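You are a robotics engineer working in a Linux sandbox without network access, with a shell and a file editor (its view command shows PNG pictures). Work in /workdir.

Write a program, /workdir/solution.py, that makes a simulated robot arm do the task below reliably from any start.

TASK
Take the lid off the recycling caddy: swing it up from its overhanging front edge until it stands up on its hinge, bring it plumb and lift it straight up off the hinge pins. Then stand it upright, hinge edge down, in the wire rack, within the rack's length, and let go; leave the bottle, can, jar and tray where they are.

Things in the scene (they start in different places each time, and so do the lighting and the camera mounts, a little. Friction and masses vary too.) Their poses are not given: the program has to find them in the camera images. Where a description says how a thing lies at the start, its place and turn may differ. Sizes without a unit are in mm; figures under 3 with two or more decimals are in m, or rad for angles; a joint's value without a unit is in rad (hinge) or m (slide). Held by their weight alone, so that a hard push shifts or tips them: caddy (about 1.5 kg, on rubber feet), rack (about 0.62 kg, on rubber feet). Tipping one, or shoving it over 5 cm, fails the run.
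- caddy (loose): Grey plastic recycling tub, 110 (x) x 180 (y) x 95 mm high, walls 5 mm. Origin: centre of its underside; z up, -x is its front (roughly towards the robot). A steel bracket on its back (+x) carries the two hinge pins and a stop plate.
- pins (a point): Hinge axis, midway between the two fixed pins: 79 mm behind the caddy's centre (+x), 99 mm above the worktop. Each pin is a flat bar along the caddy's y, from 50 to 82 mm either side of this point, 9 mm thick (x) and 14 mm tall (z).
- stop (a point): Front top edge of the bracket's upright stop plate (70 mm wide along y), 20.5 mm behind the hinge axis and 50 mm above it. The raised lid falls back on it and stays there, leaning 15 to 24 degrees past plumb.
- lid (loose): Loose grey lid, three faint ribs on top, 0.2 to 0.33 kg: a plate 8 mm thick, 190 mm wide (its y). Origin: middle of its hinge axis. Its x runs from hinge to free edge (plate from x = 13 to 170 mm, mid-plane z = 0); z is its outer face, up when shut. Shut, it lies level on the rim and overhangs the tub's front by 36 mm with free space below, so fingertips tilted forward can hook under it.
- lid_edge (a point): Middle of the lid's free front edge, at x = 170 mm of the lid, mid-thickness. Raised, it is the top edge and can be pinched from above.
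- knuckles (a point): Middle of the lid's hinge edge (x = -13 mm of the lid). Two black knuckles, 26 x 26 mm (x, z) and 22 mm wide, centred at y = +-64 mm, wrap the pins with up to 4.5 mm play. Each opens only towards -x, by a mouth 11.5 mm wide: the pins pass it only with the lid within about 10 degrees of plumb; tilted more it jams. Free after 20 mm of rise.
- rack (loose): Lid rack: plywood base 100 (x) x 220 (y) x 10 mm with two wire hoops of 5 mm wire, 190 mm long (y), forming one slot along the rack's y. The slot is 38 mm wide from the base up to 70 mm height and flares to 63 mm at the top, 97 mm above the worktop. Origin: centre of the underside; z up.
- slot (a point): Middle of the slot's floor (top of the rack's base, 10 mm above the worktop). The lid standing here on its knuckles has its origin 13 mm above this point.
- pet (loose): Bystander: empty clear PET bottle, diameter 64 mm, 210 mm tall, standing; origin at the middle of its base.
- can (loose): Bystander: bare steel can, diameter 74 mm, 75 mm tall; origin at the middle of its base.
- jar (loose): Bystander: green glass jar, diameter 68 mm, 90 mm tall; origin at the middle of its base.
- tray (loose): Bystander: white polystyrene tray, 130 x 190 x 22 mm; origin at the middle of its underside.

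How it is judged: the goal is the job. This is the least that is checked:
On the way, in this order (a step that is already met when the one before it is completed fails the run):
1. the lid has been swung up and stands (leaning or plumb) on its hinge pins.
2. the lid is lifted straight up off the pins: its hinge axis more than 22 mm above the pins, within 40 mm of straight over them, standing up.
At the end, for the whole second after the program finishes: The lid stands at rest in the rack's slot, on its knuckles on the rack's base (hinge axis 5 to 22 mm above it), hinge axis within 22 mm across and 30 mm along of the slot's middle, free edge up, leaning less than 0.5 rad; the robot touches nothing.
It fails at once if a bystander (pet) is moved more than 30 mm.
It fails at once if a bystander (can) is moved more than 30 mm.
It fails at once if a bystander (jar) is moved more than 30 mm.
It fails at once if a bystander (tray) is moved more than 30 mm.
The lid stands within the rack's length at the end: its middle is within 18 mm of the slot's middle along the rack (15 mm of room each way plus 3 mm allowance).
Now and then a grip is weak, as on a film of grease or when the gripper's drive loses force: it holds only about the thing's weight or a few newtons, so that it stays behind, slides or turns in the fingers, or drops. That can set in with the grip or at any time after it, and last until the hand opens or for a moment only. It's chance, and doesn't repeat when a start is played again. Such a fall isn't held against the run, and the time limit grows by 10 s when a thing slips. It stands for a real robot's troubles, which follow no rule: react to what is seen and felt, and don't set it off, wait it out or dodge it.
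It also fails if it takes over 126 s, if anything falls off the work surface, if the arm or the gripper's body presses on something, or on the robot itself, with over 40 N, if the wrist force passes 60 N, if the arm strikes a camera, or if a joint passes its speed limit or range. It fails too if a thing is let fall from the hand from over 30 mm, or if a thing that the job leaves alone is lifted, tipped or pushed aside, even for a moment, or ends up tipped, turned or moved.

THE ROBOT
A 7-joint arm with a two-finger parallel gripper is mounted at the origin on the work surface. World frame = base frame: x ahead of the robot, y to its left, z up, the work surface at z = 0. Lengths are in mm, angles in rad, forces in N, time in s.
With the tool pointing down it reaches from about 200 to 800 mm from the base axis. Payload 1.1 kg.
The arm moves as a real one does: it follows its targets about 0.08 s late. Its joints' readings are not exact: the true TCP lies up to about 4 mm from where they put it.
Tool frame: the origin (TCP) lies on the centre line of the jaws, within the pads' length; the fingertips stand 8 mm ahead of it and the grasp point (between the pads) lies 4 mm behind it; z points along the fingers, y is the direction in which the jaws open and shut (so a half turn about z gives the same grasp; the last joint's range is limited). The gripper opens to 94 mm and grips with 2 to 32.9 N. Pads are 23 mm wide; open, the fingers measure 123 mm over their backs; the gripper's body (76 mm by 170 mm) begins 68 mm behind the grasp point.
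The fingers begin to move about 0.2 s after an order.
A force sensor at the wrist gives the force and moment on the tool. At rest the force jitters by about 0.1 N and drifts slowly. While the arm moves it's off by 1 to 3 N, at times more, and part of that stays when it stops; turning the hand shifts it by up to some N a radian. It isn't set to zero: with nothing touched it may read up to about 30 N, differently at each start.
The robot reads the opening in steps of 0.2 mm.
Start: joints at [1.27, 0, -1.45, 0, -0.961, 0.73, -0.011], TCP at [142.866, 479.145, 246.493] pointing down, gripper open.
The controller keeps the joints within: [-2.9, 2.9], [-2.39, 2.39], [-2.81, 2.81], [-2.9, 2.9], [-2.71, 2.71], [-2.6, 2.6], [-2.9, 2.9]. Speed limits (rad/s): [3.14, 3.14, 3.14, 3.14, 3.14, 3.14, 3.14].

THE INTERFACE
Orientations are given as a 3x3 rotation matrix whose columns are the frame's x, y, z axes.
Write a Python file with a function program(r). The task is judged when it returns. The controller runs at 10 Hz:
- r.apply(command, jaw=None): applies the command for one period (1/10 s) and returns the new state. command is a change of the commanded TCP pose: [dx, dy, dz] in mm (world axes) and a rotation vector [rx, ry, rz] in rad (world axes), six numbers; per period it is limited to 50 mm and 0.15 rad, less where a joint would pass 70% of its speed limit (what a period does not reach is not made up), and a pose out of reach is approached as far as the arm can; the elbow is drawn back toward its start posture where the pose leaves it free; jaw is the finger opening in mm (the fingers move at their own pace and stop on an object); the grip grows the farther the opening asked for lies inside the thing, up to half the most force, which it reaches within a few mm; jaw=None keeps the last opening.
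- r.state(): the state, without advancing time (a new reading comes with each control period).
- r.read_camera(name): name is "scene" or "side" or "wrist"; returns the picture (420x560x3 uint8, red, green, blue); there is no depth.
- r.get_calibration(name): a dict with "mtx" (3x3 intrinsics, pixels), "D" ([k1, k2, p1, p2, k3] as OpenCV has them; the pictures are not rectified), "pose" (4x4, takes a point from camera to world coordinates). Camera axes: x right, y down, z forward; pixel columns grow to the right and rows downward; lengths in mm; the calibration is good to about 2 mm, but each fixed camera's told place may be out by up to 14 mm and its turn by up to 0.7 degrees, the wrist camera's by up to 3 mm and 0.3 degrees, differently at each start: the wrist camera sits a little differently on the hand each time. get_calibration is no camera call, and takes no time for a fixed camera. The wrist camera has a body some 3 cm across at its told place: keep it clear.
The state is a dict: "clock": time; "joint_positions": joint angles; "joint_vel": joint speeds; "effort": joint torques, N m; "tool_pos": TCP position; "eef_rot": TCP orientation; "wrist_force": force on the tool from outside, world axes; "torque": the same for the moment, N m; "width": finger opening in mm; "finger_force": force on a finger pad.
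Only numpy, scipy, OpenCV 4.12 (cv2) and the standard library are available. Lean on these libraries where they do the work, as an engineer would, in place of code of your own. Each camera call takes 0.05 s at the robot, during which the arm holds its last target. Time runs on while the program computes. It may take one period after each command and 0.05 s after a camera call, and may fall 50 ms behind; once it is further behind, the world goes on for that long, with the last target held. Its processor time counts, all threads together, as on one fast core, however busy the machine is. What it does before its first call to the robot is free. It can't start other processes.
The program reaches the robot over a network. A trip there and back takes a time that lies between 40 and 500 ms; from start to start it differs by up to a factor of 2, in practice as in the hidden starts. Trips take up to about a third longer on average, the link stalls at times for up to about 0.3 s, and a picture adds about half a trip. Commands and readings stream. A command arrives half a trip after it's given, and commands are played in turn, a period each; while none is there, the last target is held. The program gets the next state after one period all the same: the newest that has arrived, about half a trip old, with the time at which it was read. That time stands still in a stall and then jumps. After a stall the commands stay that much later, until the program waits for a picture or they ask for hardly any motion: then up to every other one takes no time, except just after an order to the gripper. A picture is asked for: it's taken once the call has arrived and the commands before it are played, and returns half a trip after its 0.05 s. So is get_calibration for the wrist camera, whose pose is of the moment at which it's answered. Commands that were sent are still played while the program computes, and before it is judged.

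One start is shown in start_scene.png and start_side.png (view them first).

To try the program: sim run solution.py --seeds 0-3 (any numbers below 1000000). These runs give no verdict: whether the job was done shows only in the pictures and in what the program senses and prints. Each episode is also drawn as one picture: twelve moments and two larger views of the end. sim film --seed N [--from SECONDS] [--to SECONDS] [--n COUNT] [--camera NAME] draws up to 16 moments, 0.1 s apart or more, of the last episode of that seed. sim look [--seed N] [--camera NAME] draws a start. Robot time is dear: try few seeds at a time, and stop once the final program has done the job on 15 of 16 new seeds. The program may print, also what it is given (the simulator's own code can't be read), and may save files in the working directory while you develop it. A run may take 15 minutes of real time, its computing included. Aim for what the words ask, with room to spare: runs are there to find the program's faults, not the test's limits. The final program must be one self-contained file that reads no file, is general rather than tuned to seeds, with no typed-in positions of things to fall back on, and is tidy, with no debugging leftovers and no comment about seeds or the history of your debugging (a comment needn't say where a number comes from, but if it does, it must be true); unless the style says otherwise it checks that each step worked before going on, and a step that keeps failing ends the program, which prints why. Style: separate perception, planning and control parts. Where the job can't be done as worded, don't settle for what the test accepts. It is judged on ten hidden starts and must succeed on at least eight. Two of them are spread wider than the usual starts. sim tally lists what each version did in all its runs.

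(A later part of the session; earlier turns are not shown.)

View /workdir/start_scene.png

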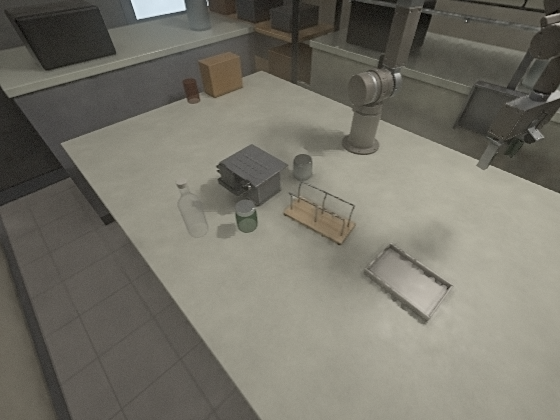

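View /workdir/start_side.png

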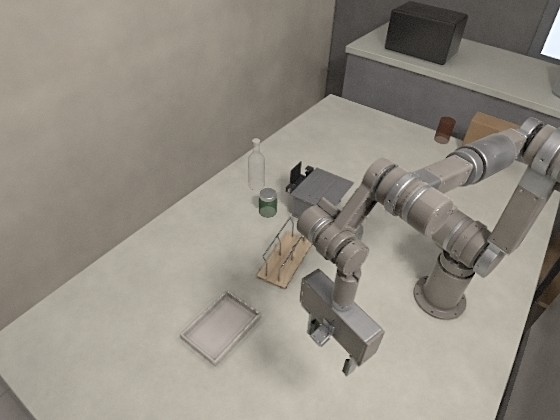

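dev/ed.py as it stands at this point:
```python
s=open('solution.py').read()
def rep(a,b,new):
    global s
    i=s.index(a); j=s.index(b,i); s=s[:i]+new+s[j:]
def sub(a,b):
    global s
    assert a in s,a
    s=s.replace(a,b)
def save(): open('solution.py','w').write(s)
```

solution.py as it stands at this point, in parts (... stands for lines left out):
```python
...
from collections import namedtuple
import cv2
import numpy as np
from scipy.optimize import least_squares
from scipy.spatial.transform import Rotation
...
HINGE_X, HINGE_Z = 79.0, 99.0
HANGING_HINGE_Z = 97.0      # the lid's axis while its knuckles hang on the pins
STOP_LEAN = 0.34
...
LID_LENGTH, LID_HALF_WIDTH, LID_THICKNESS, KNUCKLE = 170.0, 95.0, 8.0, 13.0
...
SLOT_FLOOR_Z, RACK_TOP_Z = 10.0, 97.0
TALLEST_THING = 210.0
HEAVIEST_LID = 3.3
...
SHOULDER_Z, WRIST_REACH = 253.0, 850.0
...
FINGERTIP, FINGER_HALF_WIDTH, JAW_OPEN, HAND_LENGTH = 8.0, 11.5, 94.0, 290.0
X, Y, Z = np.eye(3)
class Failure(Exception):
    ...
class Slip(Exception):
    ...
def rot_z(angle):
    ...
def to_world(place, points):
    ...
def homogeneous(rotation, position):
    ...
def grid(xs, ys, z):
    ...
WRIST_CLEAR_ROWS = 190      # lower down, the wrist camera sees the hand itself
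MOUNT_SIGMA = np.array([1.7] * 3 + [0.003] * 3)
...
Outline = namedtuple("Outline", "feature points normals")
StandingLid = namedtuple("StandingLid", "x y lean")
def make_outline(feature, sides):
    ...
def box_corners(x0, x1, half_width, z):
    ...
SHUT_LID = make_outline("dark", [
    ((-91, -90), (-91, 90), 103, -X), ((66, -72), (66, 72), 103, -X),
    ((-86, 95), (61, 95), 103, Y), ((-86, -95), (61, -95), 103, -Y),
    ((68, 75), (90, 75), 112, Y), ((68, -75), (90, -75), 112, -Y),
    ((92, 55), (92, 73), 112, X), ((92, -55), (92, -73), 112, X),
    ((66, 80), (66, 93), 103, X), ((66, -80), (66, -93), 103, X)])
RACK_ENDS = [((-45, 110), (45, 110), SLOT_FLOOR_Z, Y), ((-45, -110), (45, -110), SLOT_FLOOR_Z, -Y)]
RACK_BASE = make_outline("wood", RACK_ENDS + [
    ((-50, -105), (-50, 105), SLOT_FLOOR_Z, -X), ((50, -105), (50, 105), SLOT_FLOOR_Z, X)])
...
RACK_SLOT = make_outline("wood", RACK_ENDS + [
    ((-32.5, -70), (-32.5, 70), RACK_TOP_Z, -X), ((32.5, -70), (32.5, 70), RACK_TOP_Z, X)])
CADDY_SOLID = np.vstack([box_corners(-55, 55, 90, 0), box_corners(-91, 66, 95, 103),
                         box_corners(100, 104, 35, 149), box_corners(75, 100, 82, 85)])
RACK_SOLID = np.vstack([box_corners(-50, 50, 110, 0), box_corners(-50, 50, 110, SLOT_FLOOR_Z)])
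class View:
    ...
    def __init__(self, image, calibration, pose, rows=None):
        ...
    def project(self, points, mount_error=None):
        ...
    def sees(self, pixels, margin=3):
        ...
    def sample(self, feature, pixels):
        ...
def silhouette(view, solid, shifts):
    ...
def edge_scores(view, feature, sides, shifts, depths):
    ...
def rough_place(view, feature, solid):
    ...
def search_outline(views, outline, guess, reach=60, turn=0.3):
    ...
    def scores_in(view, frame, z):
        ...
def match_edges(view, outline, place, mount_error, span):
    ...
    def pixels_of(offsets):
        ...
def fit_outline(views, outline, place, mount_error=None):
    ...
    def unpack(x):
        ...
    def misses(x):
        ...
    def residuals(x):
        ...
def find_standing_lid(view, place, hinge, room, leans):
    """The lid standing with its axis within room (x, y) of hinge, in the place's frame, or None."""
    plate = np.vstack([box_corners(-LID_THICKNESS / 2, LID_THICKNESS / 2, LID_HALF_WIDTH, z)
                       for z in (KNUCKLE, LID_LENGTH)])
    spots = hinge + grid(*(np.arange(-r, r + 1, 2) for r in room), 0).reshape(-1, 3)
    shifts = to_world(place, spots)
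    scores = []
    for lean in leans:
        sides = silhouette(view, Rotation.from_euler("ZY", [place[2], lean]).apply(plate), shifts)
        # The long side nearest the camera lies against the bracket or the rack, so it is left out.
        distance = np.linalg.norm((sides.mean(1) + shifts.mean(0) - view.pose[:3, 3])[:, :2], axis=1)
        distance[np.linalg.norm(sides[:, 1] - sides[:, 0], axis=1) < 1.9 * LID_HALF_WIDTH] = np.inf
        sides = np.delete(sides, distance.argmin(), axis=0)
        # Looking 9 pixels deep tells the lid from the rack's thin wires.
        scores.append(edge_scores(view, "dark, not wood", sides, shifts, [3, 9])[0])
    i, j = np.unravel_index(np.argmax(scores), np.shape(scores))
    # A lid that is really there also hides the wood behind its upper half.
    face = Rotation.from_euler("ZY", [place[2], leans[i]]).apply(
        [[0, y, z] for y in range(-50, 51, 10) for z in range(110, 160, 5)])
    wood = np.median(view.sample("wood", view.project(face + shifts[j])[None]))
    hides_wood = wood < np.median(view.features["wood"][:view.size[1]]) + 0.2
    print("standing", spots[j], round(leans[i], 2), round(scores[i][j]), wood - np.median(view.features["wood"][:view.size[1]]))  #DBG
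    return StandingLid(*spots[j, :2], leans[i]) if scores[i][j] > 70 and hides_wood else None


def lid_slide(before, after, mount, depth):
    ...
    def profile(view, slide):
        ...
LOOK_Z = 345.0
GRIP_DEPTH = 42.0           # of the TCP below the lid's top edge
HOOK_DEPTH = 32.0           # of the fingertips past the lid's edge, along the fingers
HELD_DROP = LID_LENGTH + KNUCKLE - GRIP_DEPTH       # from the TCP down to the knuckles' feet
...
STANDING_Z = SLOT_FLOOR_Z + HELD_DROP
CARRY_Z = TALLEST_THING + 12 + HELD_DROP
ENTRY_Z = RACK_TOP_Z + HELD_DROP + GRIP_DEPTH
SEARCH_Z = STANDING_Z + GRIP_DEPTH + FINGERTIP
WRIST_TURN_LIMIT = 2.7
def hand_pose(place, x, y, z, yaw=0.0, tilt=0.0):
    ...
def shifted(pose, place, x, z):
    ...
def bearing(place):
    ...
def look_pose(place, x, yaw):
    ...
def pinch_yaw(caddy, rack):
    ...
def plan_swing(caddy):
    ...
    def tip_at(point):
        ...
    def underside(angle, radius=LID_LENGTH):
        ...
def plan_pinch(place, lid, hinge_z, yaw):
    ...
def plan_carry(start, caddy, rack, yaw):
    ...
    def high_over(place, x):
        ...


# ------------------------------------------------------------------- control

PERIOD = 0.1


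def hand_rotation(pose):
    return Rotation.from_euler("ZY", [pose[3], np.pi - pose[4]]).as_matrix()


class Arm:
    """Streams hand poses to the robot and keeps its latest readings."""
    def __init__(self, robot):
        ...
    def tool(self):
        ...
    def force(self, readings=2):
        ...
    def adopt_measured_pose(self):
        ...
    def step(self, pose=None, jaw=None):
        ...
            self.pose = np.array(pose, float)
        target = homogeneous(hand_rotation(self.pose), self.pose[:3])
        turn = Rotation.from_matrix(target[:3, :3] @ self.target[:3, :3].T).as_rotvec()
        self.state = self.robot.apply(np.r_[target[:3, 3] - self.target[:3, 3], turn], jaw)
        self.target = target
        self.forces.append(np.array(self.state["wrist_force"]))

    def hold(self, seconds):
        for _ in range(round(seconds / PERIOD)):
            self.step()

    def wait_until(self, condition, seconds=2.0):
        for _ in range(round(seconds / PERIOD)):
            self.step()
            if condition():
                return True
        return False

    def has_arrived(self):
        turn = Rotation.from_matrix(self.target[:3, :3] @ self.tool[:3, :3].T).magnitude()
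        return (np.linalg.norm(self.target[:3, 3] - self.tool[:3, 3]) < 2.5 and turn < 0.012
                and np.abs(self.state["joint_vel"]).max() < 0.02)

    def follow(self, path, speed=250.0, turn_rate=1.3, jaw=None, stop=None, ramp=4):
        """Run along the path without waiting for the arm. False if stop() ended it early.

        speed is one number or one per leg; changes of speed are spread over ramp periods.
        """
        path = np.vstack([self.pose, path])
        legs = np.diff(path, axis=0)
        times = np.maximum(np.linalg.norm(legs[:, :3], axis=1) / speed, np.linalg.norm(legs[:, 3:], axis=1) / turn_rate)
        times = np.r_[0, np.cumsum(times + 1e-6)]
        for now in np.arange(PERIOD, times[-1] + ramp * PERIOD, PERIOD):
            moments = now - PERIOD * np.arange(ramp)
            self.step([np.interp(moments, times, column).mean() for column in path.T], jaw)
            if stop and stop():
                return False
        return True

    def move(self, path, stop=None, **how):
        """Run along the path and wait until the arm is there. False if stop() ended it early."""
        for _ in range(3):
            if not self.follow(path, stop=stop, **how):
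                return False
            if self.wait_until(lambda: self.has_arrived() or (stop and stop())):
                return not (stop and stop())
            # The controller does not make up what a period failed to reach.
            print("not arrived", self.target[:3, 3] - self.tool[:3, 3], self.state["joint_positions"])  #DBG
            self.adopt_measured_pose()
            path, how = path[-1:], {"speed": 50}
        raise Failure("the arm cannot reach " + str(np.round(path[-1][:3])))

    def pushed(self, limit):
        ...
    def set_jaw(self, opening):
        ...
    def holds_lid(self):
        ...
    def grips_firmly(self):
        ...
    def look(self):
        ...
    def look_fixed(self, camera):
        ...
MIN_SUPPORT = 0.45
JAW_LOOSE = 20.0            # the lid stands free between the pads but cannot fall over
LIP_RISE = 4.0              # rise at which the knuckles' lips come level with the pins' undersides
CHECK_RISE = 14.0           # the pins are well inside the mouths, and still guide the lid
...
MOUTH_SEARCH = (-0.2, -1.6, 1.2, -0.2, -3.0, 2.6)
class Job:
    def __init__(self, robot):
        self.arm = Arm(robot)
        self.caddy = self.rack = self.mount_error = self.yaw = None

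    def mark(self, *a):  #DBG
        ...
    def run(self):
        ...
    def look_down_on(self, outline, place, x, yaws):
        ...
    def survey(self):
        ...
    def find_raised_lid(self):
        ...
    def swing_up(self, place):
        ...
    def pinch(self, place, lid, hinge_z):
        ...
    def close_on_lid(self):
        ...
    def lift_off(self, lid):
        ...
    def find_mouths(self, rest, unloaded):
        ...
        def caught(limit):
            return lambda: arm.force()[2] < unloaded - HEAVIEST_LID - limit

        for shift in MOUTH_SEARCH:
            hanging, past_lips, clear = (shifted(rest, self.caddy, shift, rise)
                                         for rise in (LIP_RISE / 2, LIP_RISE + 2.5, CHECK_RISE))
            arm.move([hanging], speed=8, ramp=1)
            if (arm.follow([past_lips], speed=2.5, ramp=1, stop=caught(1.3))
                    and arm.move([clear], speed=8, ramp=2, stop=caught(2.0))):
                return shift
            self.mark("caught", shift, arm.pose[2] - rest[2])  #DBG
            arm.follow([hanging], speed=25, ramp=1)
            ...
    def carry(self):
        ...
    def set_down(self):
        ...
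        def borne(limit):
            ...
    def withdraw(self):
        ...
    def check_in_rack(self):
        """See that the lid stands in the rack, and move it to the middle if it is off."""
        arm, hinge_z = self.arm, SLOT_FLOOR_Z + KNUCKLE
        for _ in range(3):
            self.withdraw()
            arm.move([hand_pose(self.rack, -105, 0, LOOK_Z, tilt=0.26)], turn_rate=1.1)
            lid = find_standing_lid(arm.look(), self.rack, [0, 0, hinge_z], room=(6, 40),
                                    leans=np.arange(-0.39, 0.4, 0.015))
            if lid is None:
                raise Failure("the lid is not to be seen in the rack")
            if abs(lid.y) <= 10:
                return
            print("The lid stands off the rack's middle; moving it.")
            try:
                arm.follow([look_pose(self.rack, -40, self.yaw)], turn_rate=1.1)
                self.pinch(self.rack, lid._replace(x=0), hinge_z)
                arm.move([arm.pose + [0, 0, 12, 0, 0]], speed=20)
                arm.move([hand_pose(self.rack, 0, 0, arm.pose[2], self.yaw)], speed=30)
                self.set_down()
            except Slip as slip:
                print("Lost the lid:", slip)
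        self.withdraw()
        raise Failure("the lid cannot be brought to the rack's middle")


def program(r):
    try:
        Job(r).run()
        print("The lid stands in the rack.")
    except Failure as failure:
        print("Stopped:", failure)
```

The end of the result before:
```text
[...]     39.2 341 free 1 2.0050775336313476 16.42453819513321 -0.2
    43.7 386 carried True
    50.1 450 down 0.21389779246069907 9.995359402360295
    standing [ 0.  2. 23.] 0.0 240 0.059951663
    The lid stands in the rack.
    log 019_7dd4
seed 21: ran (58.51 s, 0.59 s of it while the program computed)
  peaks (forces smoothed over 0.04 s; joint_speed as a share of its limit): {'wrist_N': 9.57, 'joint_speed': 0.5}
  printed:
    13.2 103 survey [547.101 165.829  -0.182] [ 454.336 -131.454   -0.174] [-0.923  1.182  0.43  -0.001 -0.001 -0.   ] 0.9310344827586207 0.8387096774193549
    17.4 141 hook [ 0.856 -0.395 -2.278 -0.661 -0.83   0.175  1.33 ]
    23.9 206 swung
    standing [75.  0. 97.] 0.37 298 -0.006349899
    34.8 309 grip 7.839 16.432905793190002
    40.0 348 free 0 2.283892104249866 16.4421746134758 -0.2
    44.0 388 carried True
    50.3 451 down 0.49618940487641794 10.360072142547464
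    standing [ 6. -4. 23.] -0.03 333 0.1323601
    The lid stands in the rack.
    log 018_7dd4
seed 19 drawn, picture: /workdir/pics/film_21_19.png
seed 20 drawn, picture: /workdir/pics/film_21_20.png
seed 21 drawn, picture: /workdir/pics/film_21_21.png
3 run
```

```bash
cd /workdir; sed -i 's/view.size\[1\]\]) + 0.2$/view.size[1]]) + 0.25/' solution.py
cat > dev/air.py <<'E'
import sys; sys.path[:0]=['dev','.']
import numpy as np
np.set_printoptions(precision=3,suppress=True,linewidth=170)
import solution as S
def program(r):
    j=S.Job(r); a=j.arm
    def turn(p,t): return np.array([*(S.rot_z(t)[:2,:2]@p[:2]),p[2]+t])
    for c in ([375,70,0.25],):
        c=turn(np.array(c),1.15); a.move([S.look_pose(c,0,-np.pi/2)]); j.swing_up(c); a.move([S.look_pose(c,30,np.pi/2)],turn_rate=1.0,jaw=94)
    c=turn(np.array([640,340,0.3]),0.45); rack=turn(np.array([690,300,0.]),.6)
    a.move([S.look_pose(c,30,np.pi/2)]); j.mark('far',a.state['joint_positions'])
    for p in S.plan_pinch(c,S.StandingLid(79,0,.36),97,np.pi/2): a.move([p],speed=70); j.mark(np.hypot(*p[:2]),a.state['joint_positions'])
    a.move(S.plan_carry(a.pose+[0,0,14,0,0],c,rack,np.pi/2),speed=[120,250,280,220,90]); j.mark('end')
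E
cat > dev/inject2.py <<'E'
import sys; sys.path[:0]=['dev','.']
import numpy as np
np.set_printoptions(precision=3,suppress=True,linewidth=170)
import solution as S
class J(S.Job):
    m=0
    def carry(s):
        s.m+=1
        if s.m==1:   # lose the lid while it is still on the pins, leaning forward so it falls shut
            a=s.arm; a.move([a.pose-[0,0,12,0,0]],speed=15); a.set_jaw(20); a.move([S.shifted(a.pose,s.caddy,-20,0)],speed=30); a.move([a.pose+[0,0,70,0,0]],speed=100)
            raise S.Slip('forced')
        super().carry()
    def set_down(s):
        s.arm.step(jaw=12); s.arm.hold(.5); s.arm.step(jaw=0); super().set_down()
S.Job=J
program=S.program
E
sim run dev/air.py --seeds 9; sim run dev/inject2.py --seeds 22 | grep -v search
```

```text
seed 9: stopped at 33.12 s: the program stopped with an error, or used up its computing time (33.12 s)
  peaks (forces smoothed over 0.04 s; joint_speed as a share of its limit): {'wrist_N': 0.9, 'joint_speed': 0.65}
  printed:
    Traceback (most recent call last):
      File "/workdir/dev/air.py", line 12, in program
        for p in S.plan_pinch(c,S.StandingLid(79,0,.36),97,np.pi/2): a.move([p],speed=70); j.mark(np.hypot(*p[:2]),a.state['joint_positions'])
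                                                                     ~~~~~~^^^^^^^^^^^^^^
      File "/workdir/solution.py", line 463, in move
        raise Failure("the arm cannot reach " + str(np.round(path[-1][:3])))
    solution.Failure: the arm cannot reach [513. 663. 287.]
    not arrived [-0.012 -0.325 -0.744] [ 0.961 -1.373 -2.565  0.202 -1.527 -0.026 -0.409]
    8.5 84 hook [ 0.955 -1.355 -2.559  0.204 -1.542 -0.052 -0.411]
    16.4 163 swung
    23.5 234 far [ 0.924  0.864 -0.286 -0.    -0.424  1.567 -1.395]
    not arrived [14.04  18.396 10.52 ] [ 0.906  1.2   -0.001  0.001 -0.003  1.92  -1.413]
    not arrived [13.931 18.608  8.1  ] [ 0.906  1.197 -0.001  0.    -0.003  1.92  -1.415]
    not arrived [13.876 18.539  8.789] [ 0.906  1.199  0.001  0.    -0.003  1.921 -1.415]
seed 9 drawn, picture: /workdir/pics/film_22_9.png
1 run
seed 22: ran (86.8 s, 0.61 s of it while the program computed)
  peaks (forces smoothed over 0.04 s; joint_speed as a share of its limit): {'wrist_N': 12.19, 'joint_speed': 0.62}
  printed:
    11.3 90 survey [ 607.097 -110.256    0.069] [561.796 223.028   0.148] [-0.899  1.016 -1.428 -0.001 -0.001 -0.   ] 0.9310344827586207 0.8709677419354839
    15.2 126 hook [-0.529 -0.436 -2.289  0.494 -0.723  0.072 -0.858]
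    21.6 190 swung
    standing [75.  0. 97.] 0.36 306 -0.049441494
    32.5 293 grip 7.839 16.522098183631897
    37.4 332 free 0 2.790450687632637 16.44496500492096 -0.2
    Lost the lid: forced
    standing [83.  4. 97.] 0.24 15 -0.0043131914
    45.0 403 shut? [-6.54   0.296 -0.002] 0.9482758620689655
    48.6 440 hook [-0.537 -0.462 -2.307  0.493 -0.731  0.075 -0.86 ]
    55.0 504 swung
    standing [75.  2. 97.] 0.34 298 -0.050601214
    65.7 606 grip 8.040000000000001 17.40211037445988
    68.3 627 caught -0.2 5.499998055556631
    74.7 685 free -1 2.564570589011913 16.440367698669434 -1.6
    78.7 725 carried True
    Lost the lid: it slid out over the rack
    standing [ 2. -6. 23.] -0.01 358 0.07751062
    The lid stands in the rack.
seed 22 drawn, picture: /workdir/pics/film_23_22.png
1 run
```

```bash
cd /workdir; python3 - <<'E'
import sys; sys.path.insert(0,'dev')
from ed import *
rep("    def has_arrived","    def follow",'''    def is_at_target(self):
        turn = Rotation.from_matrix(self.target[:3, :3] @ self.tool[:3, :3].T).magnitude()
        return np.linalg.norm(self.target[:3, 3] - self.tool[:3, 3]) < 2.5 and turn < 0.012

    def is_still(self):
        return np.abs(self.state["joint_vel"]).max() < 0.02

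''')
rep("            if self.wait_until(lambda","            # The controller does",'''            self.wait_until(lambda: stop() or (self.is_at_target() and self.is_still()))
            if stop():
                return False
            if self.is_at_target():
                return True
''')
sub("def move(self, path, stop=None, **how)","def move(self, path, stop=never, **how)")
sub("jaw=None, stop=None, ramp=4","jaw=None, stop=never, ramp=4"); sub("if stop and stop():","if stop():")
sub("def hand_rotation(pose):","def never():\n    return False\n\n\ndef hand_rotation(pose):")
rep("        for _ in range(round(seconds / PERIOD)):\n            self.step()\n            if condition","    def is_at_target",'''        for _ in range(round(seconds / PERIOD)):
            self.step()
            if condition():
                return

''')
rep("    def hold(self","    def wait_until","")
sub("    def is_at_target","    def hold(self, seconds):\n        self.wait_until(never, seconds)\n\n    def is_at_target")
sub("            if abs(lid.y) <= 10:\n                return\n","            if abs(lid.y) <= 10:\n                print(f\"The lid stands in the rack, {abs(lid.y):.0f} mm off its middle, leaning {abs(lid.lean):.2f} rad.\")\n                return\n")
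sub('        print("The lid stands in the rack.")\n',"")
sub('            self.mark("caught", shift, arm.pose[2] - rest[2])  #DBG\n','            print("A knuckle caught on its pin; shifting the lid.")\n')
save()
E
cp solution.py dev/solution_dbg.py; sed -i '/#DBG/d' solution.py; python3 - <<'E'
import re
s=open('/workdir/solution.py').read()
s=s.replace("self.yaw = None\n\n\n","self.yaw = None\n\n")
open('/workdir/solution.py','w').write(s)
E
python3 -m pyflakes solution.py 2>/dev/null; awk 'length>120{print FILENAME": "FNR}' solution.py; sed -n 1,330p solution.py
```

```bash
cd /workdir; sleep 1; sed -n '331,$p' solution.py
```

```text
solution.py: 714
"""Take the lid off the recycling caddy and stand it in the wire rack.

Lengths are in mm, angles in rad, forces in N.
A place is (x, y, yaw) of a thing on the worktop.
A hand pose is (x, y, z, yaw, tilt): at yaw 0 the jaws open along world y and the
wrist camera is on the +x side; tilt swings the fingertips forward from straight down.

Parts: perception (pictures to places), planning (places to hand poses),
control (hand poses to commands), and the job, which runs and checks the steps.
"""
from collections import namedtuple

import cv2
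import numpy as np
from scipy.optimize import least_squares
from scipy.spatial.transform import Rotation

# Caddy frame.
HINGE_X, HINGE_Z = 79.0, 99.0
HANGING_HINGE_Z = 97.0      # the lid's axis while its knuckles hang on the pins
STOP_LEAN = 0.34
# Lid frame.
LID_LENGTH, LID_HALF_WIDTH, LID_THICKNESS, KNUCKLE = 170.0, 95.0, 8.0, 13.0
# Rack frame.
SLOT_FLOOR_Z, RACK_TOP_Z = 10.0, 97.0
TALLEST_THING = 210.0
HEAVIEST_LID = 3.3
# Arm: the shoulder's height, and how far from it the wrist goes without stretching straight.
SHOULDER_Z, WRIST_REACH = 253.0, 850.0
# Hand.
FINGERTIP, FINGER_HALF_WIDTH, JAW_OPEN, HAND_LENGTH = 8.0, 11.5, 94.0, 290.0

X, Y, Z = np.eye(3)


class Failure(Exception):
    """The job cannot go on."""


class Slip(Exception):
    """The lid is not, or no longer, held as it should be."""


def rot_z(angle):
    return Rotation.from_rotvec([0, 0, angle]).as_matrix()


def to_world(place, points):
    return np.asarray(points, float) @ rot_z(place[2]).T + [place[0], place[1], 0]


def homogeneous(rotation, position):
    matrix = np.eye(4)
    matrix[:3, :3], matrix[:3, 3] = rotation, position
    return matrix


def grid(xs, ys, z):
    x, y = np.meshgrid(xs, ys, indexing="ij")
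    return np.dstack([x, y, np.full(x.shape, float(z))])


# ---------------------------------------------------------------- perception

WRIST_CLEAR_ROWS = 190      # lower down, the wrist camera sees the hand itself
MOUNT_SIGMA = np.array([1.7] * 3 + [0.003] * 3)

# An outline's normals run from high to low values of its feature.
Outline = namedtuple("Outline", "feature points normals")
StandingLid = namedtuple("StandingLid", "x y lean")


def make_outline(feature, sides):
    """An outline from level sides, each (start, end, height, normal)."""
    points, normals = [], []
    for start, end, z, normal in sides:
        count = int(np.linalg.norm(np.subtract(end, start)) / 3) + 1
        points += list(np.linspace([*start, z], [*end, z], count))
        normals += [normal] * count
    return Outline(feature, np.array(points), np.array(normals))


def box_corners(x0, x1, half_width, z):
    return grid([x0, x1], [-half_width, half_width], z).reshape(-1, 3)


# The lid and its knuckles are darker than the worktop; the bracket along its hinge edge is darker still.
SHUT_LID = make_outline("dark", [
    ((-91, -90), (-91, 90), 103, -X), ((66, -72), (66, 72), 103, -X),
    ((-86, 95), (61, 95), 103, Y), ((-86, -95), (61, -95), 103, -Y),
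    ((68, 75), (90, 75), 112, Y), ((68, -75), (90, -75), 112, -Y),
    ((92, 55), (92, 73), 112, X), ((92, -55), (92, -73), 112, X),
    ((66, 80), (66, 93), 103, X), ((66, -80), (66, -93), 103, X)])
RACK_ENDS = [((-45, 110), (45, 110), SLOT_FLOOR_Z, Y), ((-45, -110), (45, -110), SLOT_FLOOR_Z, -Y)]
RACK_BASE = make_outline("wood", RACK_ENDS + [
    ((-50, -105), (-50, 105), SLOT_FLOOR_Z, -X), ((50, -105), (50, 105), SLOT_FLOOR_Z, X)])
# Seen from above, the hoops may hide the base's long edges, but their own inner edges show against the wood.
RACK_SLOT = make_outline("wood", RACK_ENDS + [
    ((-32.5, -70), (-32.5, 70), RACK_TOP_Z, -X), ((32.5, -70), (32.5, 70), RACK_TOP_Z, X)])
CADDY_SOLID = np.vstack([box_corners(-55, 55, 90, 0), box_corners(-91, 66, 95, 103),
                         box_corners(100, 104, 35, 149), box_corners(75, 100, 82, 85)])
RACK_SOLID = np.vstack([box_corners(-50, 50, 110, 0), box_corners(-50, 50, 110, SLOT_FLOOR_Z)])


class View:
    """A picture, as feature maps, with the camera that took it."""

    def __init__(self, image, calibration, pose, rows=None):
        self.mtx, self.distortion = np.array(calibration["mtx"]), np.array(calibration["D"])
        self.pose = np.array(pose)
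        self.size = np.array([image.shape[1], rows or image.shape[0]])
        colour = cv2.GaussianBlur(image.astype(np.float32) + 1, (0, 0), 0.7)
        grey = colour.mean(2)
        dark, wood = -grey / np.percentile(grey[:self.size[1]], 75), np.log(colour[..., 0] / colour[..., 2])
        self.features = {"dark": dark, "wood": wood, "dark, not wood": dark - 0.7 * wood}

    def project(self, points, mount_error=None):
        pose = self.pose
        if mount_error is not None:
            pose = pose @ homogeneous(Rotation.from_rotvec(mount_error[3:]).as_matrix(), mount_error[:3])
        local = (points - pose[:3, 3]) @ pose[:3, :3]
        xy = local[..., :2] / np.maximum(local[..., 2:], 1)
        r2 = np.minimum((xy ** 2).sum(-1, keepdims=True), 2)
        xy = xy * (1 + self.distortion[0] * r2 + self.distortion[1] * r2 ** 2)
        return xy * np.diag(self.mtx)[:2] + self.mtx[:2, 2]

    def sees(self, pixels, margin=3):
        return ((pixels >= margin) & (pixels < self.size - 1 - margin)).all(-1)

    def sample(self, feature, pixels):
        return cv2.remap(self.features[feature], pixels.astype(np.float32), None,
                         cv2.INTER_LINEAR, borderMode=cv2.BORDER_REPLICATE)


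def silhouette(view, solid, shifts):
    """The sides of a convex solid's silhouette, as start and end corners."""
    pixels = view.project(solid + shifts.mean(0)).astype(np.float32)
    corners = solid[cv2.convexHull(pixels, returnPoints=False)[:, 0]]
    return np.stack([corners, np.roll(corners, -1, axis=0)], axis=1)


def edge_scores(view, feature, sides, shifts, depths):
    """For each shift of a silhouette's sides: how many of their pixels lie on an edge, and how many are in view.

    The feature has to be higher at all the depths (pixels) inside a side than just outside it.
    """
    start, end = (view.project(sides[:, k] + shifts[:, None]) for k in (0, 1))
    length = np.linalg.norm(end - start, axis=2) + 1e-6
    inward = (end - start)[..., ::-1] * [-1, 1] / length[..., None]
    total, seen = 0, 1e-6
    for share in np.arange(0.025, 1, 0.05):
        pixels = start + share * (end - start)
        inside = np.min([view.sample(feature, pixels + depth * inward) for depth in depths], axis=0)
        contrast = inside - view.sample(feature, pixels - depths[0] * inward)
        weight = 0.05 * length * view.sees(pixels)
        total = total + (np.tanh(contrast / 0.2) * weight).sum(1)
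        seen = seen + weight.sum(1)
    return total, seen


def rough_place(view, feature, solid):
    """Place of the caddy or the rack in a fixed camera's picture, to a few cm."""
    cell = 5
    points = grid(np.arange(100, 900, cell), np.arange(-650, 650, cell), solid[:, 2].mean())
    pixels = view.project(points)
    top_view = view.sample(feature, pixels)
    width = int(np.ptp(solid[:, 0]) * 0.7 / cell) | 1
    blob = cv2.blur(top_view, (width,) * 2) - cv2.blur(top_view, (width + 40,) * 2)
    x, y = points[..., 0], points[..., 1]
    workspace = (np.abs(np.hypot(x, y) - 540) < 250) & (x > 230) & (np.abs(y) < 500) & view.sees(pixels)
    centre = points[workspace][blob[workspace].argmax()] * [1, 1, 0]
    steps = np.arange(-140, 141, 7)
    shifts = centre + grid(steps, steps, 0).reshape(-1, 3)
    yaws = np.arange(-0.7, 0.71, 0.1)
    silhouettes = [silhouette(view, solid @ rot_z(yaw).T, shifts) for yaw in yaws]
    scores = np.array([np.divide(*edge_scores(view, feature, sides, shifts, [2])) for sides in silhouettes])
    i, j = np.unravel_index(scores.argmax(), scores.shape)
    return np.array([*shifts[j, :2], yaws[i]])


def search_outline(views, outline, guess, reach=60, turn=0.3):
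    """The place near the guess at which most of the outline lies on edges, in all the views together."""
    cell, half = 2.0, 60
    steps = cell * np.arange(-half - reach // cell, half + reach // cell + 1)
    kernels = {z: np.zeros((2, 2 * half + 1, 2 * half + 1), np.float32) for z in outline.points[:, 2]}
    for (x, y, z), normal in zip(outline.points, outline.normals):
        kernels[z][:, half + round(x / cell), half + round(y / cell)] = -normal[:2]

    def scores_in(view, frame, z):
        pixels = view.project(to_world(frame, grid(steps, steps, z)))
        slopes = np.tanh(np.array(np.gradient(view.sample(outline.feature, pixels))) / 0.05) * view.sees(pixels)
        # An edge of the wrong contrast still counts a little.
        return sum(0.4 * cv2.matchTemplate(slope, kernel, cv2.TM_CCORR)
                   + 0.6 * cv2.matchTemplate(np.abs(slope), np.abs(kernel), cv2.TM_CCORR)
                   for slope, kernel in zip(slopes, kernels[z]))

    frames = [np.add(guess, [0, 0, yaw]) for yaw in np.arange(-turn, turn + 0.01, 0.03)]
    scores = np.array([sum(scores_in(view, frame, z) for view in views for z in kernels) for frame in frames])
    k, i, j = np.unravel_index(scores.argmax(), scores.shape)
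    return np.array([*to_world(frames[k], [steps[half + i], steps[half + j], 0])[:2], frames[k][2]])


def match_edges(view, outline, place, mount_error, span):
    """For each outline point: the edge within span pixels, the direction across it, found, in view."""
    def pixels_of(offsets):
        return view.project(to_world(place, outline.points + offsets), mount_error)

    pixels = pixels_of(0)
    along = pixels_of(np.cross(outline.normals, Z)) - pixels
    across = along[:, ::-1] * [1, -1] / np.linalg.norm(along, axis=1, keepdims=True)
    across *= np.sign((across * (pixels_of(outline.normals) - pixels)).sum(1, keepdims=True))
    steps = np.arange(-span - 1, span + 1.01, 0.25)
    profile = view.sample(outline.feature, pixels[:, None] + steps[:, None] * across[:, None])
    drop = profile[:, :-8] - profile[:, 8:]
    drop = np.maximum(drop, -0.4 * drop)    # glare or a shadow can turn the contrast round
    peak = drop.argmax(1)
    seen = view.sees(pixels, span + 1)
    found = seen & (drop.max(1) > 0.035) & (peak > 0) & (peak < drop.shape[1] - 1)
    return pixels + steps[4:-4][peak, None] * across, across, found, seen


def fit_outline(views, outline, place, mount_error=None):
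    """Fit a place to wrist pictures; if no camera mount error is given, fit that too.

    Returns the place, the mount error and the share of the outline that lies on edges
    (of the sides along x or of those along y, whichever is less).
    """
    def unpack(x):
        return x[:3], x[3:] * MOUNT_SIGMA if mount_error is None else mount_error

    def misses(x):
        place, error = unpack(x)
        points = to_world(place, outline.points)
        return np.array([((view.project(points, error) - edge) * across).sum(1)
                         for view, edge, across in zip(views, edges, acrosses)])

    def residuals(x):
        miss = misses(x)[found]
        return np.r_[miss / (1 + miss ** 2) ** 0.25, x[3:], (x[:3] - place) * 1e-3]

    x = np.r_[place, np.zeros(6)]
    for span in (9, 4, 2):
        matches = [match_edges(view, outline, *unpack(x), span) for view in views]
        edges, acrosses, found, seen = map(np.array, zip(*matches))
        x = least_squares(residuals, x, x_scale=[1, 1, 0.01] + [1] * 6, max_nfev=30).x
    good = found & (np.abs(misses(x)) < 2)
    support = min(good[:, sides].sum() / max(seen[:, sides].sum(), 10) for sides in (outline.normals[:, :2] != 0).T)
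    return (*unpack(x), support)


def find_standing_lid(view, place, hinge, room, leans):
    """The lid standing with its axis within room (x, y) of hinge, in the place's frame, or None."""
    plate = np.vstack([box_corners(-LID_THICKNESS / 2, LID_THICKNESS / 2, LID_HALF_WIDTH, z)
                       for z in (KNUCKLE, LID_LENGTH)])
    spots = hinge + grid(*(np.arange(-r, r + 1, 2) for r in room), 0).reshape(-1, 3)
    shifts = to_world(place, spots)
    scores = []
    for lean in leans:
        sides = silhouette(view, Rotation.from_euler("ZY", [place[2], lean]).apply(plate), shifts)
        # The long side nearest the camera lies against the bracket or the rack, so it is left out.
        distance = np.linalg.norm((sides.mean(1) + shifts.mean(0) - view.pose[:3, 3])[:, :2], axis=1)
        distance[np.linalg.norm(sides[:, 1] - sides[:, 0], axis=1) < 1.9 * LID_HALF_WIDTH] = np.inf
        sides = np.delete(sides, distance.argmin(), axis=0)
        # Looking 9 pixels deep tells the lid from the rack's thin wires.
        scores.append(edge_scores(view, "dark, not wood", sides, shifts, [3, 9])[0])
    i, j = np.unravel_index(np.argmax(scores), np.shape(scores))
    # A lid that is really there also hides the wood behind its upper half.
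    face = Rotation.from_euler("ZY", [place[2], leans[i]]).apply(
        [[0, y, z] for y in range(-50, 51, 10) for z in range(110, 160, 5)])
    wood = np.median(view.sample("wood", view.project(face + shifts[j])[None]))
    hides_wood = wood < np.median(view.features["wood"][:view.size[1]]) + 0.25
    return StandingLid(*spots[j, :2], leans[i]) if scores[i][j] > 70 and hides_wood else None


def lid_slide(before, after, mount, depth):
    """How far the held lid has slid out between two wrist pictures: its top edge looks thinner the further it is.

    depth is how far behind the TCP that edge was gripped.
    """
    def profile(view, slide):
        tool = view.pose @ np.linalg.inv(mount)
        points = grid(mount[0, 3] + np.arange(-15, -2, 0.5), np.arange(-9, 9, 0.05), slide - depth)
        across = view.sample("dark", view.project(points @ tool[:3, :3].T + tool[:3, 3])).mean(0, keepdims=True)
        return np.gradient(cv2.GaussianBlur(across, (0, 0), 3), axis=1)

    reference, slides = profile(before, 0)[:, 8:-8], np.arange(-3, 25)
    fits = [cv2.matchTemplate(profile(after, slide), reference, cv2.TM_CCOEFF_NORMED).max() for slide in slides]
    return slides[np.argmax(fits)]


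# ------------------------------------------------------------------ planning

LOOK_Z = 345.0
GRIP_DEPTH = 42.0           # of the TCP below the lid's top edge
HOOK_DEPTH = 32.0           # of the fingertips past the lid's edge, along the fingers
HELD_DROP = LID_LENGTH + KNUCKLE - GRIP_DEPTH       # from the TCP down to the knuckles' feet
# Heights of the TCP while it holds the lid. The last two allow for a lid that has slid in the fingers.
STANDING_Z = SLOT_FLOOR_Z + HELD_DROP
CARRY_Z = TALLEST_THING + 12 + HELD_DROP
ENTRY_Z = RACK_TOP_Z + HELD_DROP + GRIP_DEPTH
SEARCH_Z = STANDING_Z + GRIP_DEPTH + FINGERTIP
WRIST_TURN_LIMIT = 2.7


def hand_pose(place, x, y, z, yaw=0.0, tilt=0.0):
    return np.array([*to_world(place, [x, y, z]), place[2] + yaw, tilt])


def shifted(pose, place, x, z):
    """The pose moved along the place's x and upward."""
    return pose + [*(rot_z(place[2]) @ [x, 0, z]), 0, 0]


def bearing(place):
    return np.arctan2(place[1], place[0])


def look_pose(place, x, yaw):
    pose = hand_pose(place, x, 0, LOOK_Z, yaw)
    pose[3] = np.clip(pose[3], bearing(pose) - WRIST_TURN_LIMIT, bearing(pose) + WRIST_TURN_LIMIT)
    return pose


def pinch_yaw(caddy, rack):
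    """The quarter turn that keeps the last joint furthest from its limits at both places."""
    return min((np.pi / 2, -np.pi / 2), key=lambda yaw: max(abs(p[2] + yaw - bearing(p)) for p in (caddy, rack)))


def plan_swing(caddy):
    """Paths that bring the shut fingers to the lid's edge, put them under it, and swing it past plumb."""
```

```text
    # Close to the base the hand tilts less, so that the wrist stays clear of the shoulder.
    edge_reach = np.linalg.norm(to_world(caddy, [HINGE_X - LID_LENGTH, 0, 0]))
    tilt = np.arcsin(np.clip((edge_reach - 200) / HAND_LENGTH, 0.47, 0.6))
    ahead = np.array([np.sin(tilt), -np.cos(tilt)])
    flank = np.array([np.cos(tilt), np.sin(tilt)])

    def tip_at(point):
        x, z = point - FINGERTIP * ahead - FINGER_HALF_WIDTH * flank
        return hand_pose(caddy, x, 0, z, tilt=tilt)

    def underside(angle, radius=LID_LENGTH):
        cos, sin = np.cos(angle), np.sin(angle)
        return np.array([HINGE_X, HINGE_Z]) + radius * np.array([-cos, sin]) - LID_THICKNESS / 2 * np.array([sin, cos])

    edge = underside(0)
    approach = [tip_at(edge - 40 * ahead - 12 * flank + [0, 60]), tip_at(edge - 15 * ahead - 10 * flank)]
    hook = [tip_at(edge + HOOK_DEPTH * ahead - 6 * flank)]
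    # The edge rides on the fingers' flank until the lid lies along them; from there the tips push.
    swing = [tip_at(underside(a) + HOOK_DEPTH * ahead) for a in np.linspace(0.03, np.pi / 2 - tilt, 15)]
    swing += [tip_at(underside(a, LID_LENGTH - HOOK_DEPTH)) for a in np.linspace(np.pi / 2 - tilt, 1.78, 15)]
    return approach, hook, swing


def plan_pinch(place, lid, hinge_z, yaw):
    """Poses with the open jaws over and around a leaning lid's top edge, then with it plumb, then to grip."""
    overhang = LID_LENGTH * np.sin(lid.lean)
    top_x = lid.x + overhang - np.clip(overhang, -JAW_OPEN / 4, JAW_OPEN / 4)
    top_z = hinge_z + LID_LENGTH
    around_z = top_z - 32
    return [hand_pose(place, x, lid.y, z, yaw) for x, z in (
        (top_x, top_z + 20), (top_x, around_z), (lid.x, around_z), (lid.x, top_z - GRIP_DEPTH))]


def plan_carry(start, caddy, rack, yaw):
    """Straight up, forward away from the stop plate, over everything, and down between the rack's hoops."""
    def high_over(place, x):
        pose = hand_pose(place, x, 0, CARRY_Z, yaw)
        highest = SHOULDER_Z - HAND_LENGTH + np.sqrt(max(WRIST_REACH ** 2 - pose[:2] @ pose[:2], 0))
        pose[2] = np.clip(highest, ENTRY_Z, CARRY_Z)
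        return pose

    return [start + [0, 0, 55, 0, 0], high_over(caddy, 20), high_over(rack, 0),
            hand_pose(rack, 0, 0, ENTRY_Z, yaw), hand_pose(rack, 0, 0, SEARCH_Z, yaw)]


# ------------------------------------------------------------------- control

PERIOD = 0.1


def never():
    return False


def hand_rotation(pose):
    return Rotation.from_euler("ZY", [pose[3], np.pi - pose[4]]).as_matrix()


class Arm:
    """Streams hand poses to the robot and keeps its latest readings."""

    def __init__(self, robot):
        self.robot = robot
        self.state = robot.state()
        self.wrist_calibration = robot.get_calibration("wrist")
        self.mount = np.linalg.inv(self.tool) @ np.array(self.wrist_calibration["pose"])
        self.forces = [np.array(self.state["wrist_force"])]
        self.adopt_measured_pose()

    @property
    def tool(self):
        return homogeneous(self.state["eef_rot"], self.state["tool_pos"])

    def force(self, readings=2):
        return np.mean(self.forces[-readings:], axis=0)

    def adopt_measured_pose(self):
        self.target = tool = self.tool
        yaw = np.arctan2(tool[0, 1], -tool[1, 1]) + np.pi
        yaw = (yaw - bearing(tool[:, 3]) + np.pi) % (2 * np.pi) - np.pi + bearing(tool[:, 3])
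        tilt = np.arctan2(tool[:2, 2] @ [np.cos(yaw), np.sin(yaw)], -tool[2, 2])
        self.pose = np.array([*tool[:3, 3], yaw, tilt])

    def step(self, pose=None, jaw=None):
        if pose is not None:
            self.pose = np.array(pose, float)
        target = homogeneous(hand_rotation(self.pose), self.pose[:3])
        turn = Rotation.from_matrix(target[:3, :3] @ self.target[:3, :3].T).as_rotvec()
        self.state = self.robot.apply(np.r_[target[:3, 3] - self.target[:3, 3], turn], jaw)
        self.target = target
        self.forces.append(np.array(self.state["wrist_force"]))

    def wait_until(self, condition, seconds=2.0):
        for _ in range(round(seconds / PERIOD)):
            self.step()
            if condition():
                return

    def hold(self, seconds):
        self.wait_until(never, seconds)

    def is_at_target(self):
        turn = Rotation.from_matrix(self.target[:3, :3] @ self.tool[:3, :3].T).magnitude()
        return np.linalg.norm(self.target[:3, 3] - self.tool[:3, 3]) < 2.5 and turn < 0.012

    def is_still(self):
        return np.abs(self.state["joint_vel"]).max() < 0.02

    def follow(self, path, speed=250.0, turn_rate=1.3, jaw=None, stop=never, ramp=4):
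        """Run along the path without waiting for the arm. False if stop() ended it early.

        speed is one number or one per leg; changes of speed are spread over ramp periods.
        """
        path = np.vstack([self.pose, path])
        legs = np.diff(path, axis=0)
        times = np.maximum(np.linalg.norm(legs[:, :3], axis=1) / speed, np.linalg.norm(legs[:, 3:], axis=1) / turn_rate)
        times = np.r_[0, np.cumsum(times + 1e-6)]
        for now in np.arange(PERIOD, times[-1] + ramp * PERIOD, PERIOD):
            moments = now - PERIOD * np.arange(ramp)
            self.step([np.interp(moments, times, column).mean() for column in path.T], jaw)
            if stop():
                return False
        return True

    def move(self, path, stop=never, **how):
        """Run along the path and wait until the arm is there. False if stop() ended it early."""
        for _ in range(3):
            if not self.follow(path, stop=stop, **how):
                return False
            self.wait_until(lambda: stop() or (self.is_at_target() and self.is_still()))
            if stop():
                return False
            if self.is_at_target():
                return True
            # The controller does not make up what a period failed to reach.
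            self.adopt_measured_pose()
            path, how = path[-1:], {"speed": 50}
        raise Failure("the arm cannot reach " + str(np.round(path[-1][:3])))

    def pushed(self, limit):
        """A stop condition: the wrist force has changed by more than limit."""
        base = self.force(3)
        return lambda: np.linalg.norm(self.force() - base) > limit

    def set_jaw(self, opening):
        """Move the fingers until they are at the opening or press on something."""
        for _ in range(25):
            closing = opening < self.state["width"]
            self.step(jaw=opening)
            if abs(self.state["width"] - opening) < 1.5 or (closing and self.state["finger_force"] > 2):
                return

    def holds_lid(self):
        return abs(self.state["width"] - LID_THICKNESS) < 3

    def grips_firmly(self):
        return self.holds_lid() and self.state["finger_force"] > 12

    def look(self):
        image = self.robot.read_camera("wrist")
        self.step()
        return View(image, self.wrist_calibration, self.tool @ self.mount, WRIST_CLEAR_ROWS)

    def look_fixed(self, camera):
        calibration = self.robot.get_calibration(camera)
        return View(self.robot.read_camera(camera), calibration, calibration["pose"])


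# ----------------------------------------------------------------------- job

MIN_SUPPORT = 0.45
JAW_LOOSE = 20.0            # the lid stands free between the pads but cannot fall over
LIP_RISE = 4.0              # rise at which the knuckles' lips come level with the pins' undersides
CHECK_RISE = 14.0           # the pins are well inside the mouths, and still guide the lid
# Shifts to try along the caddy's x: a mouth is only 2.5 mm wider than its pin.
MOUTH_SEARCH = (-0.2, -1.6, 1.2, -0.2, -3.0, 2.6)


class Job:
    def __init__(self, robot):
        self.arm = Arm(robot)
        self.caddy = self.rack = self.mount_error = self.yaw = None

    def run(self):
        self.survey()
        self.swing_up(self.caddy)
        for _ in range(4):
            try:
                self.lift_off(self.find_raised_lid())
                self.carry()
                self.set_down()
                break
            except Slip as slip:
                print("Lost the lid:", slip)
                where = self.arm.tool[:2, 3]
                self.withdraw()
            if np.linalg.norm(where - self.rack[:2]) < np.linalg.norm(where - self.caddy[:2]):
                break
        else:
            raise Failure("the lid cannot be taken off the caddy")
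        self.check_in_rack()

    # Finding things

    def look_down_on(self, outline, place, x, yaws):
        """Wrist pictures from straight above the outline, one for each yaw of the hand, and its place to a few mm."""
        for _ in range(2):
            views = []
            for yaw in yaws:
                self.arm.move([look_pose(place, x, yaw)])
                views.append(self.arm.look())
            guess, place = place, search_outline(views, outline, place)
            if np.linalg.norm(place[:2] - guess[:2]) < 35:
                break
            yaws = yaws[::-1]
        return views, place

    def survey(self):
        """Find the rack and the caddy. Two opposite views of the lid also give the camera's mount error."""
        for camera in ("scene", "side"):
            fixed = self.arm.look_fixed(camera)
            rack, caddy = rough_place(fixed, "wood", RACK_SOLID), rough_place(fixed, "dark", CADDY_SOLID)
            self.arm.follow([np.r_[self.arm.pose[:2], LOOK_Z, self.arm.pose[3:]]])
            rack_views, rack = self.look_down_on(RACK_BASE, rack, self.arm.mount[0, 3], [0])
            lid_views, caddy = self.look_down_on(SHUT_LID, caddy, 0, [np.pi / 2, -np.pi / 2])
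            self.caddy, self.mount_error, lid_support = fit_outline(lid_views, SHUT_LID, caddy)
            self.rack, _, rack_support = fit_outline(rack_views, RACK_SLOT, rack, self.mount_error)
            if min(lid_support, rack_support) > MIN_SUPPORT:
                self.yaw = pinch_yaw(self.caddy, self.rack)
                return
        raise Failure("the caddy and the rack cannot both be made out")

    def find_raised_lid(self):
        """Check that the lid stands on its hinge, swinging it up again if it is shut."""
        for _ in range(3):
            self.arm.move([look_pose(self.caddy, 30, self.yaw)], turn_rate=1.0, jaw=JAW_OPEN)
            view = self.arm.look()
            lid = find_standing_lid(view, self.caddy, [HINGE_X, 0, HANGING_HINGE_Z], room=(4, 6),
                                    leans=np.arange(0.15, 0.5, 0.015))
            if lid is not None:
                return StandingLid(HINGE_X, 0, lid.lean)
            guess = search_outline([view], SHUT_LID, self.caddy, reach=20, turn=0.12)
            place, _, support = fit_outline([view], SHUT_LID, guess, self.mount_error)
            if support < 0.7:
                print("The lid is not shut, but cannot be made out; feeling for it on its stop.")
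                return StandingLid(HINGE_X, 0, STOP_LEAN)
            self.swing_up(place)
        raise Failure("the lid does not stay up")

    # Handling the lid

    def swing_up(self, place):
        """Hook the shut fingers under the lid's edge and swing it back onto its stop."""
        arm = self.arm
        approach, hook, swing = plan_swing(place)
        arm.move(approach, speed=[170, 80], turn_rate=0.85, jaw=0)
        blocked = arm.pushed(9)
        if not arm.move(hook, speed=50, stop=blocked):
            print("The fingers met something on their way under the lid.")
            arm.follow(approach[::-1], speed=100)
        elif not arm.move(swing, speed=70, stop=blocked):
            print("The lid resisted the swing.")
            done = int(np.argmin([np.linalg.norm(pose[:3] - arm.pose[:3]) for pose in swing]))
            arm.follow(swing[:done][::-1] + hook + approach[::-1], speed=70)
        arm.follow([shifted(arm.pose, place, -40, LOOK_Z - 30 - arm.pose[2])])

    def pinch(self, place, lid, hinge_z):
        """Bring the standing lid plumb between the jaws and grip it. Returns the unloaded force reading."""
        arm = self.arm
        over, around, plumb, grip = plan_pinch(place, lid, hinge_z, self.yaw)
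        arm.move([over], jaw=JAW_OPEN)
        if not arm.move([around], speed=70, stop=arm.pushed(7)):
            arm.move([over])
            raise Slip("a finger landed on the lid")
        arm.follow([plumb], speed=40, jaw=60)
        arm.move([grip], speed=15, jaw=JAW_LOOSE)
        return self.close_on_lid()

    def close_on_lid(self):
        self.arm.hold(0.3)
        unloaded = self.arm.force(3)[2]
        self.arm.set_jaw(0)
        if not self.arm.holds_lid():
            raise Slip("the jaws did not close on the lid")
        return unloaded

    def lift_off(self, lid):
        """Grip the lid and raise it into the knuckles' mouths, gripping again for as long as the grip proves weak."""
        arm = self.arm
        unloaded = self.pinch(self.caddy, lid, HANGING_HINGE_Z)
        rest = arm.pose.copy()
        for _ in range(3):
            arm.move([shifted(rest, self.caddy, 0, LIP_RISE / 2)], speed=8, ramp=1)
            gripped = arm.look()
            shift = self.find_mouths(rest, unloaded)
            if shift is None:
                break
            rest = shifted(rest, self.caddy, shift, 0)
            slide = lid_slide(gripped, arm.look(), arm.mount, GRIP_DEPTH)
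            if slide < 6 and arm.grips_firmly():
                return
            print("The grip is weak; gripping again.")
            arm.move([shifted(rest, self.caddy, 0, np.clip(slide, LIP_RISE / 2, CHECK_RISE))], speed=15)
            arm.set_jaw(JAW_LOOSE)
            arm.move([rest], speed=40)
            unloaded = self.close_on_lid()
        arm.move([rest], speed=10)
        arm.set_jaw(2 * JAW_LOOSE)
        arm.move([shifted(rest, self.caddy, 40, 10)], speed=40)
        raise Slip("it does not come off the pins, and is back on its stop")

    def find_mouths(self, rest, unloaded):
        """Rise slowly; if a knuckle's lip catches under a pin, go back down and try a little to the side.

        Returns the shift that let the pins through, or None.
        """
        arm = self.arm

        def caught(limit):
            return lambda: arm.force()[2] < unloaded - HEAVIEST_LID - limit

        for shift in MOUTH_SEARCH:
            hanging, past_lips, clear = (shifted(rest, self.caddy, shift, rise)
                                         for rise in (LIP_RISE / 2, LIP_RISE + 2.5, CHECK_RISE))
            arm.move([hanging], speed=8, ramp=1)
            if (arm.follow([past_lips], speed=2.5, ramp=1, stop=caught(1.3))
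                    and arm.move([clear], speed=8, ramp=2, stop=caught(2.0))):
                return shift
            print("A knuckle caught on its pin; shifting the lid.")
            arm.follow([hanging], speed=25, ramp=1)
            arm.wait_until(lambda: not caught(0.8)())
        return None

    def carry(self):
        """Lift the lid straight off the pins and bring it into the rack's slot."""
        arm = self.arm
        struck = arm.pushed(12)
        arrived = arm.move(plan_carry(arm.pose, self.caddy, self.rack, self.yaw), speed=[120, 250, 280, 220, 90],
                           stop=lambda: struck() or not arm.holds_lid())
        if not arm.holds_lid():
            raise Slip("it dropped on the way")
        if not arrived:
            arm.move([np.r_[arm.tool[:2, 3], min(arm.tool[2, 3] + 15, CARRY_Z), arm.pose[3:]]], speed=100)
            raise Failure("the lid met something on its way to the rack")

    def set_down(self):
        """Lower the lid until the rack's base bears it, and open the jaws."""
        arm = self.arm
        arm.hold(0.2)
        hanging = arm.force(3)[2]

        def borne(limit):
            return lambda: arm.force()[2] > hanging + limit or not arm.holds_lid()

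        for z, speed, limit in ((STANDING_Z + 7, 15, 3.0), (STANDING_Z - 10, 3.5, 1.7)):
            while arm.pose[2] > z and not arm.follow([hand_pose(self.rack, 0, 0, z, self.yaw)],
                                                     speed=speed, ramp=2, stop=borne(limit)):
                if not arm.holds_lid():
                    raise Slip("it slid out over the rack")
                # The force reading is less true in motion, so the contact has to last at rest.
                arm.hold(0.4)
                if borne(2.0)():
                    arm.step(np.r_[arm.pose[:2], arm.tool[2, 3], arm.pose[3:]])
                    arm.set_jaw(JAW_LOOSE)
                    return
        raise Failure("the lid does not meet the rack's base")

    def withdraw(self):
        """Let go and rise straight up."""
        self.arm.set_jaw(45)
        self.arm.follow([np.r_[self.arm.pose[:2], max(self.arm.pose[2], ENTRY_Z + 10), self.arm.pose[3:]]], speed=120)

    def check_in_rack(self):
        """See that the lid stands in the rack, and move it to the middle if it is off."""
        arm, hinge_z = self.arm, SLOT_FLOOR_Z + KNUCKLE
        for _ in range(3):
            self.withdraw()
            arm.move([hand_pose(self.rack, -105, 0, LOOK_Z, tilt=0.26)], turn_rate=1.1)
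            lid = find_standing_lid(arm.look(), self.rack, [0, 0, hinge_z], room=(6, 40),
                                    leans=np.arange(-0.39, 0.4, 0.015))
            if lid is None:
                raise Failure("the lid is not to be seen in the rack")
            if abs(lid.y) <= 10:
                print(f"The lid stands in the rack, {abs(lid.y):.0f} mm off its middle, leaning {abs(lid.lean):.2f} rad.")
                return
            print("The lid stands off the rack's middle; moving it.")
            try:
                arm.follow([look_pose(self.rack, -40, self.yaw)], turn_rate=1.1)
                self.pinch(self.rack, lid._replace(x=0), hinge_z)
                arm.move([arm.pose + [0, 0, 12, 0, 0]], speed=20)
                arm.move([hand_pose(self.rack, 0, 0, arm.pose[2], self.yaw)], speed=30)
                self.set_down()
            except Slip as slip:
                print("Lost the lid:", slip)
        self.withdraw()
        raise Failure("the lid cannot be brought to the rack's middle")


def program(r):
    try:
        Job(r).run()
    except Failure as failure:
        print("Stopped:", failure)
```

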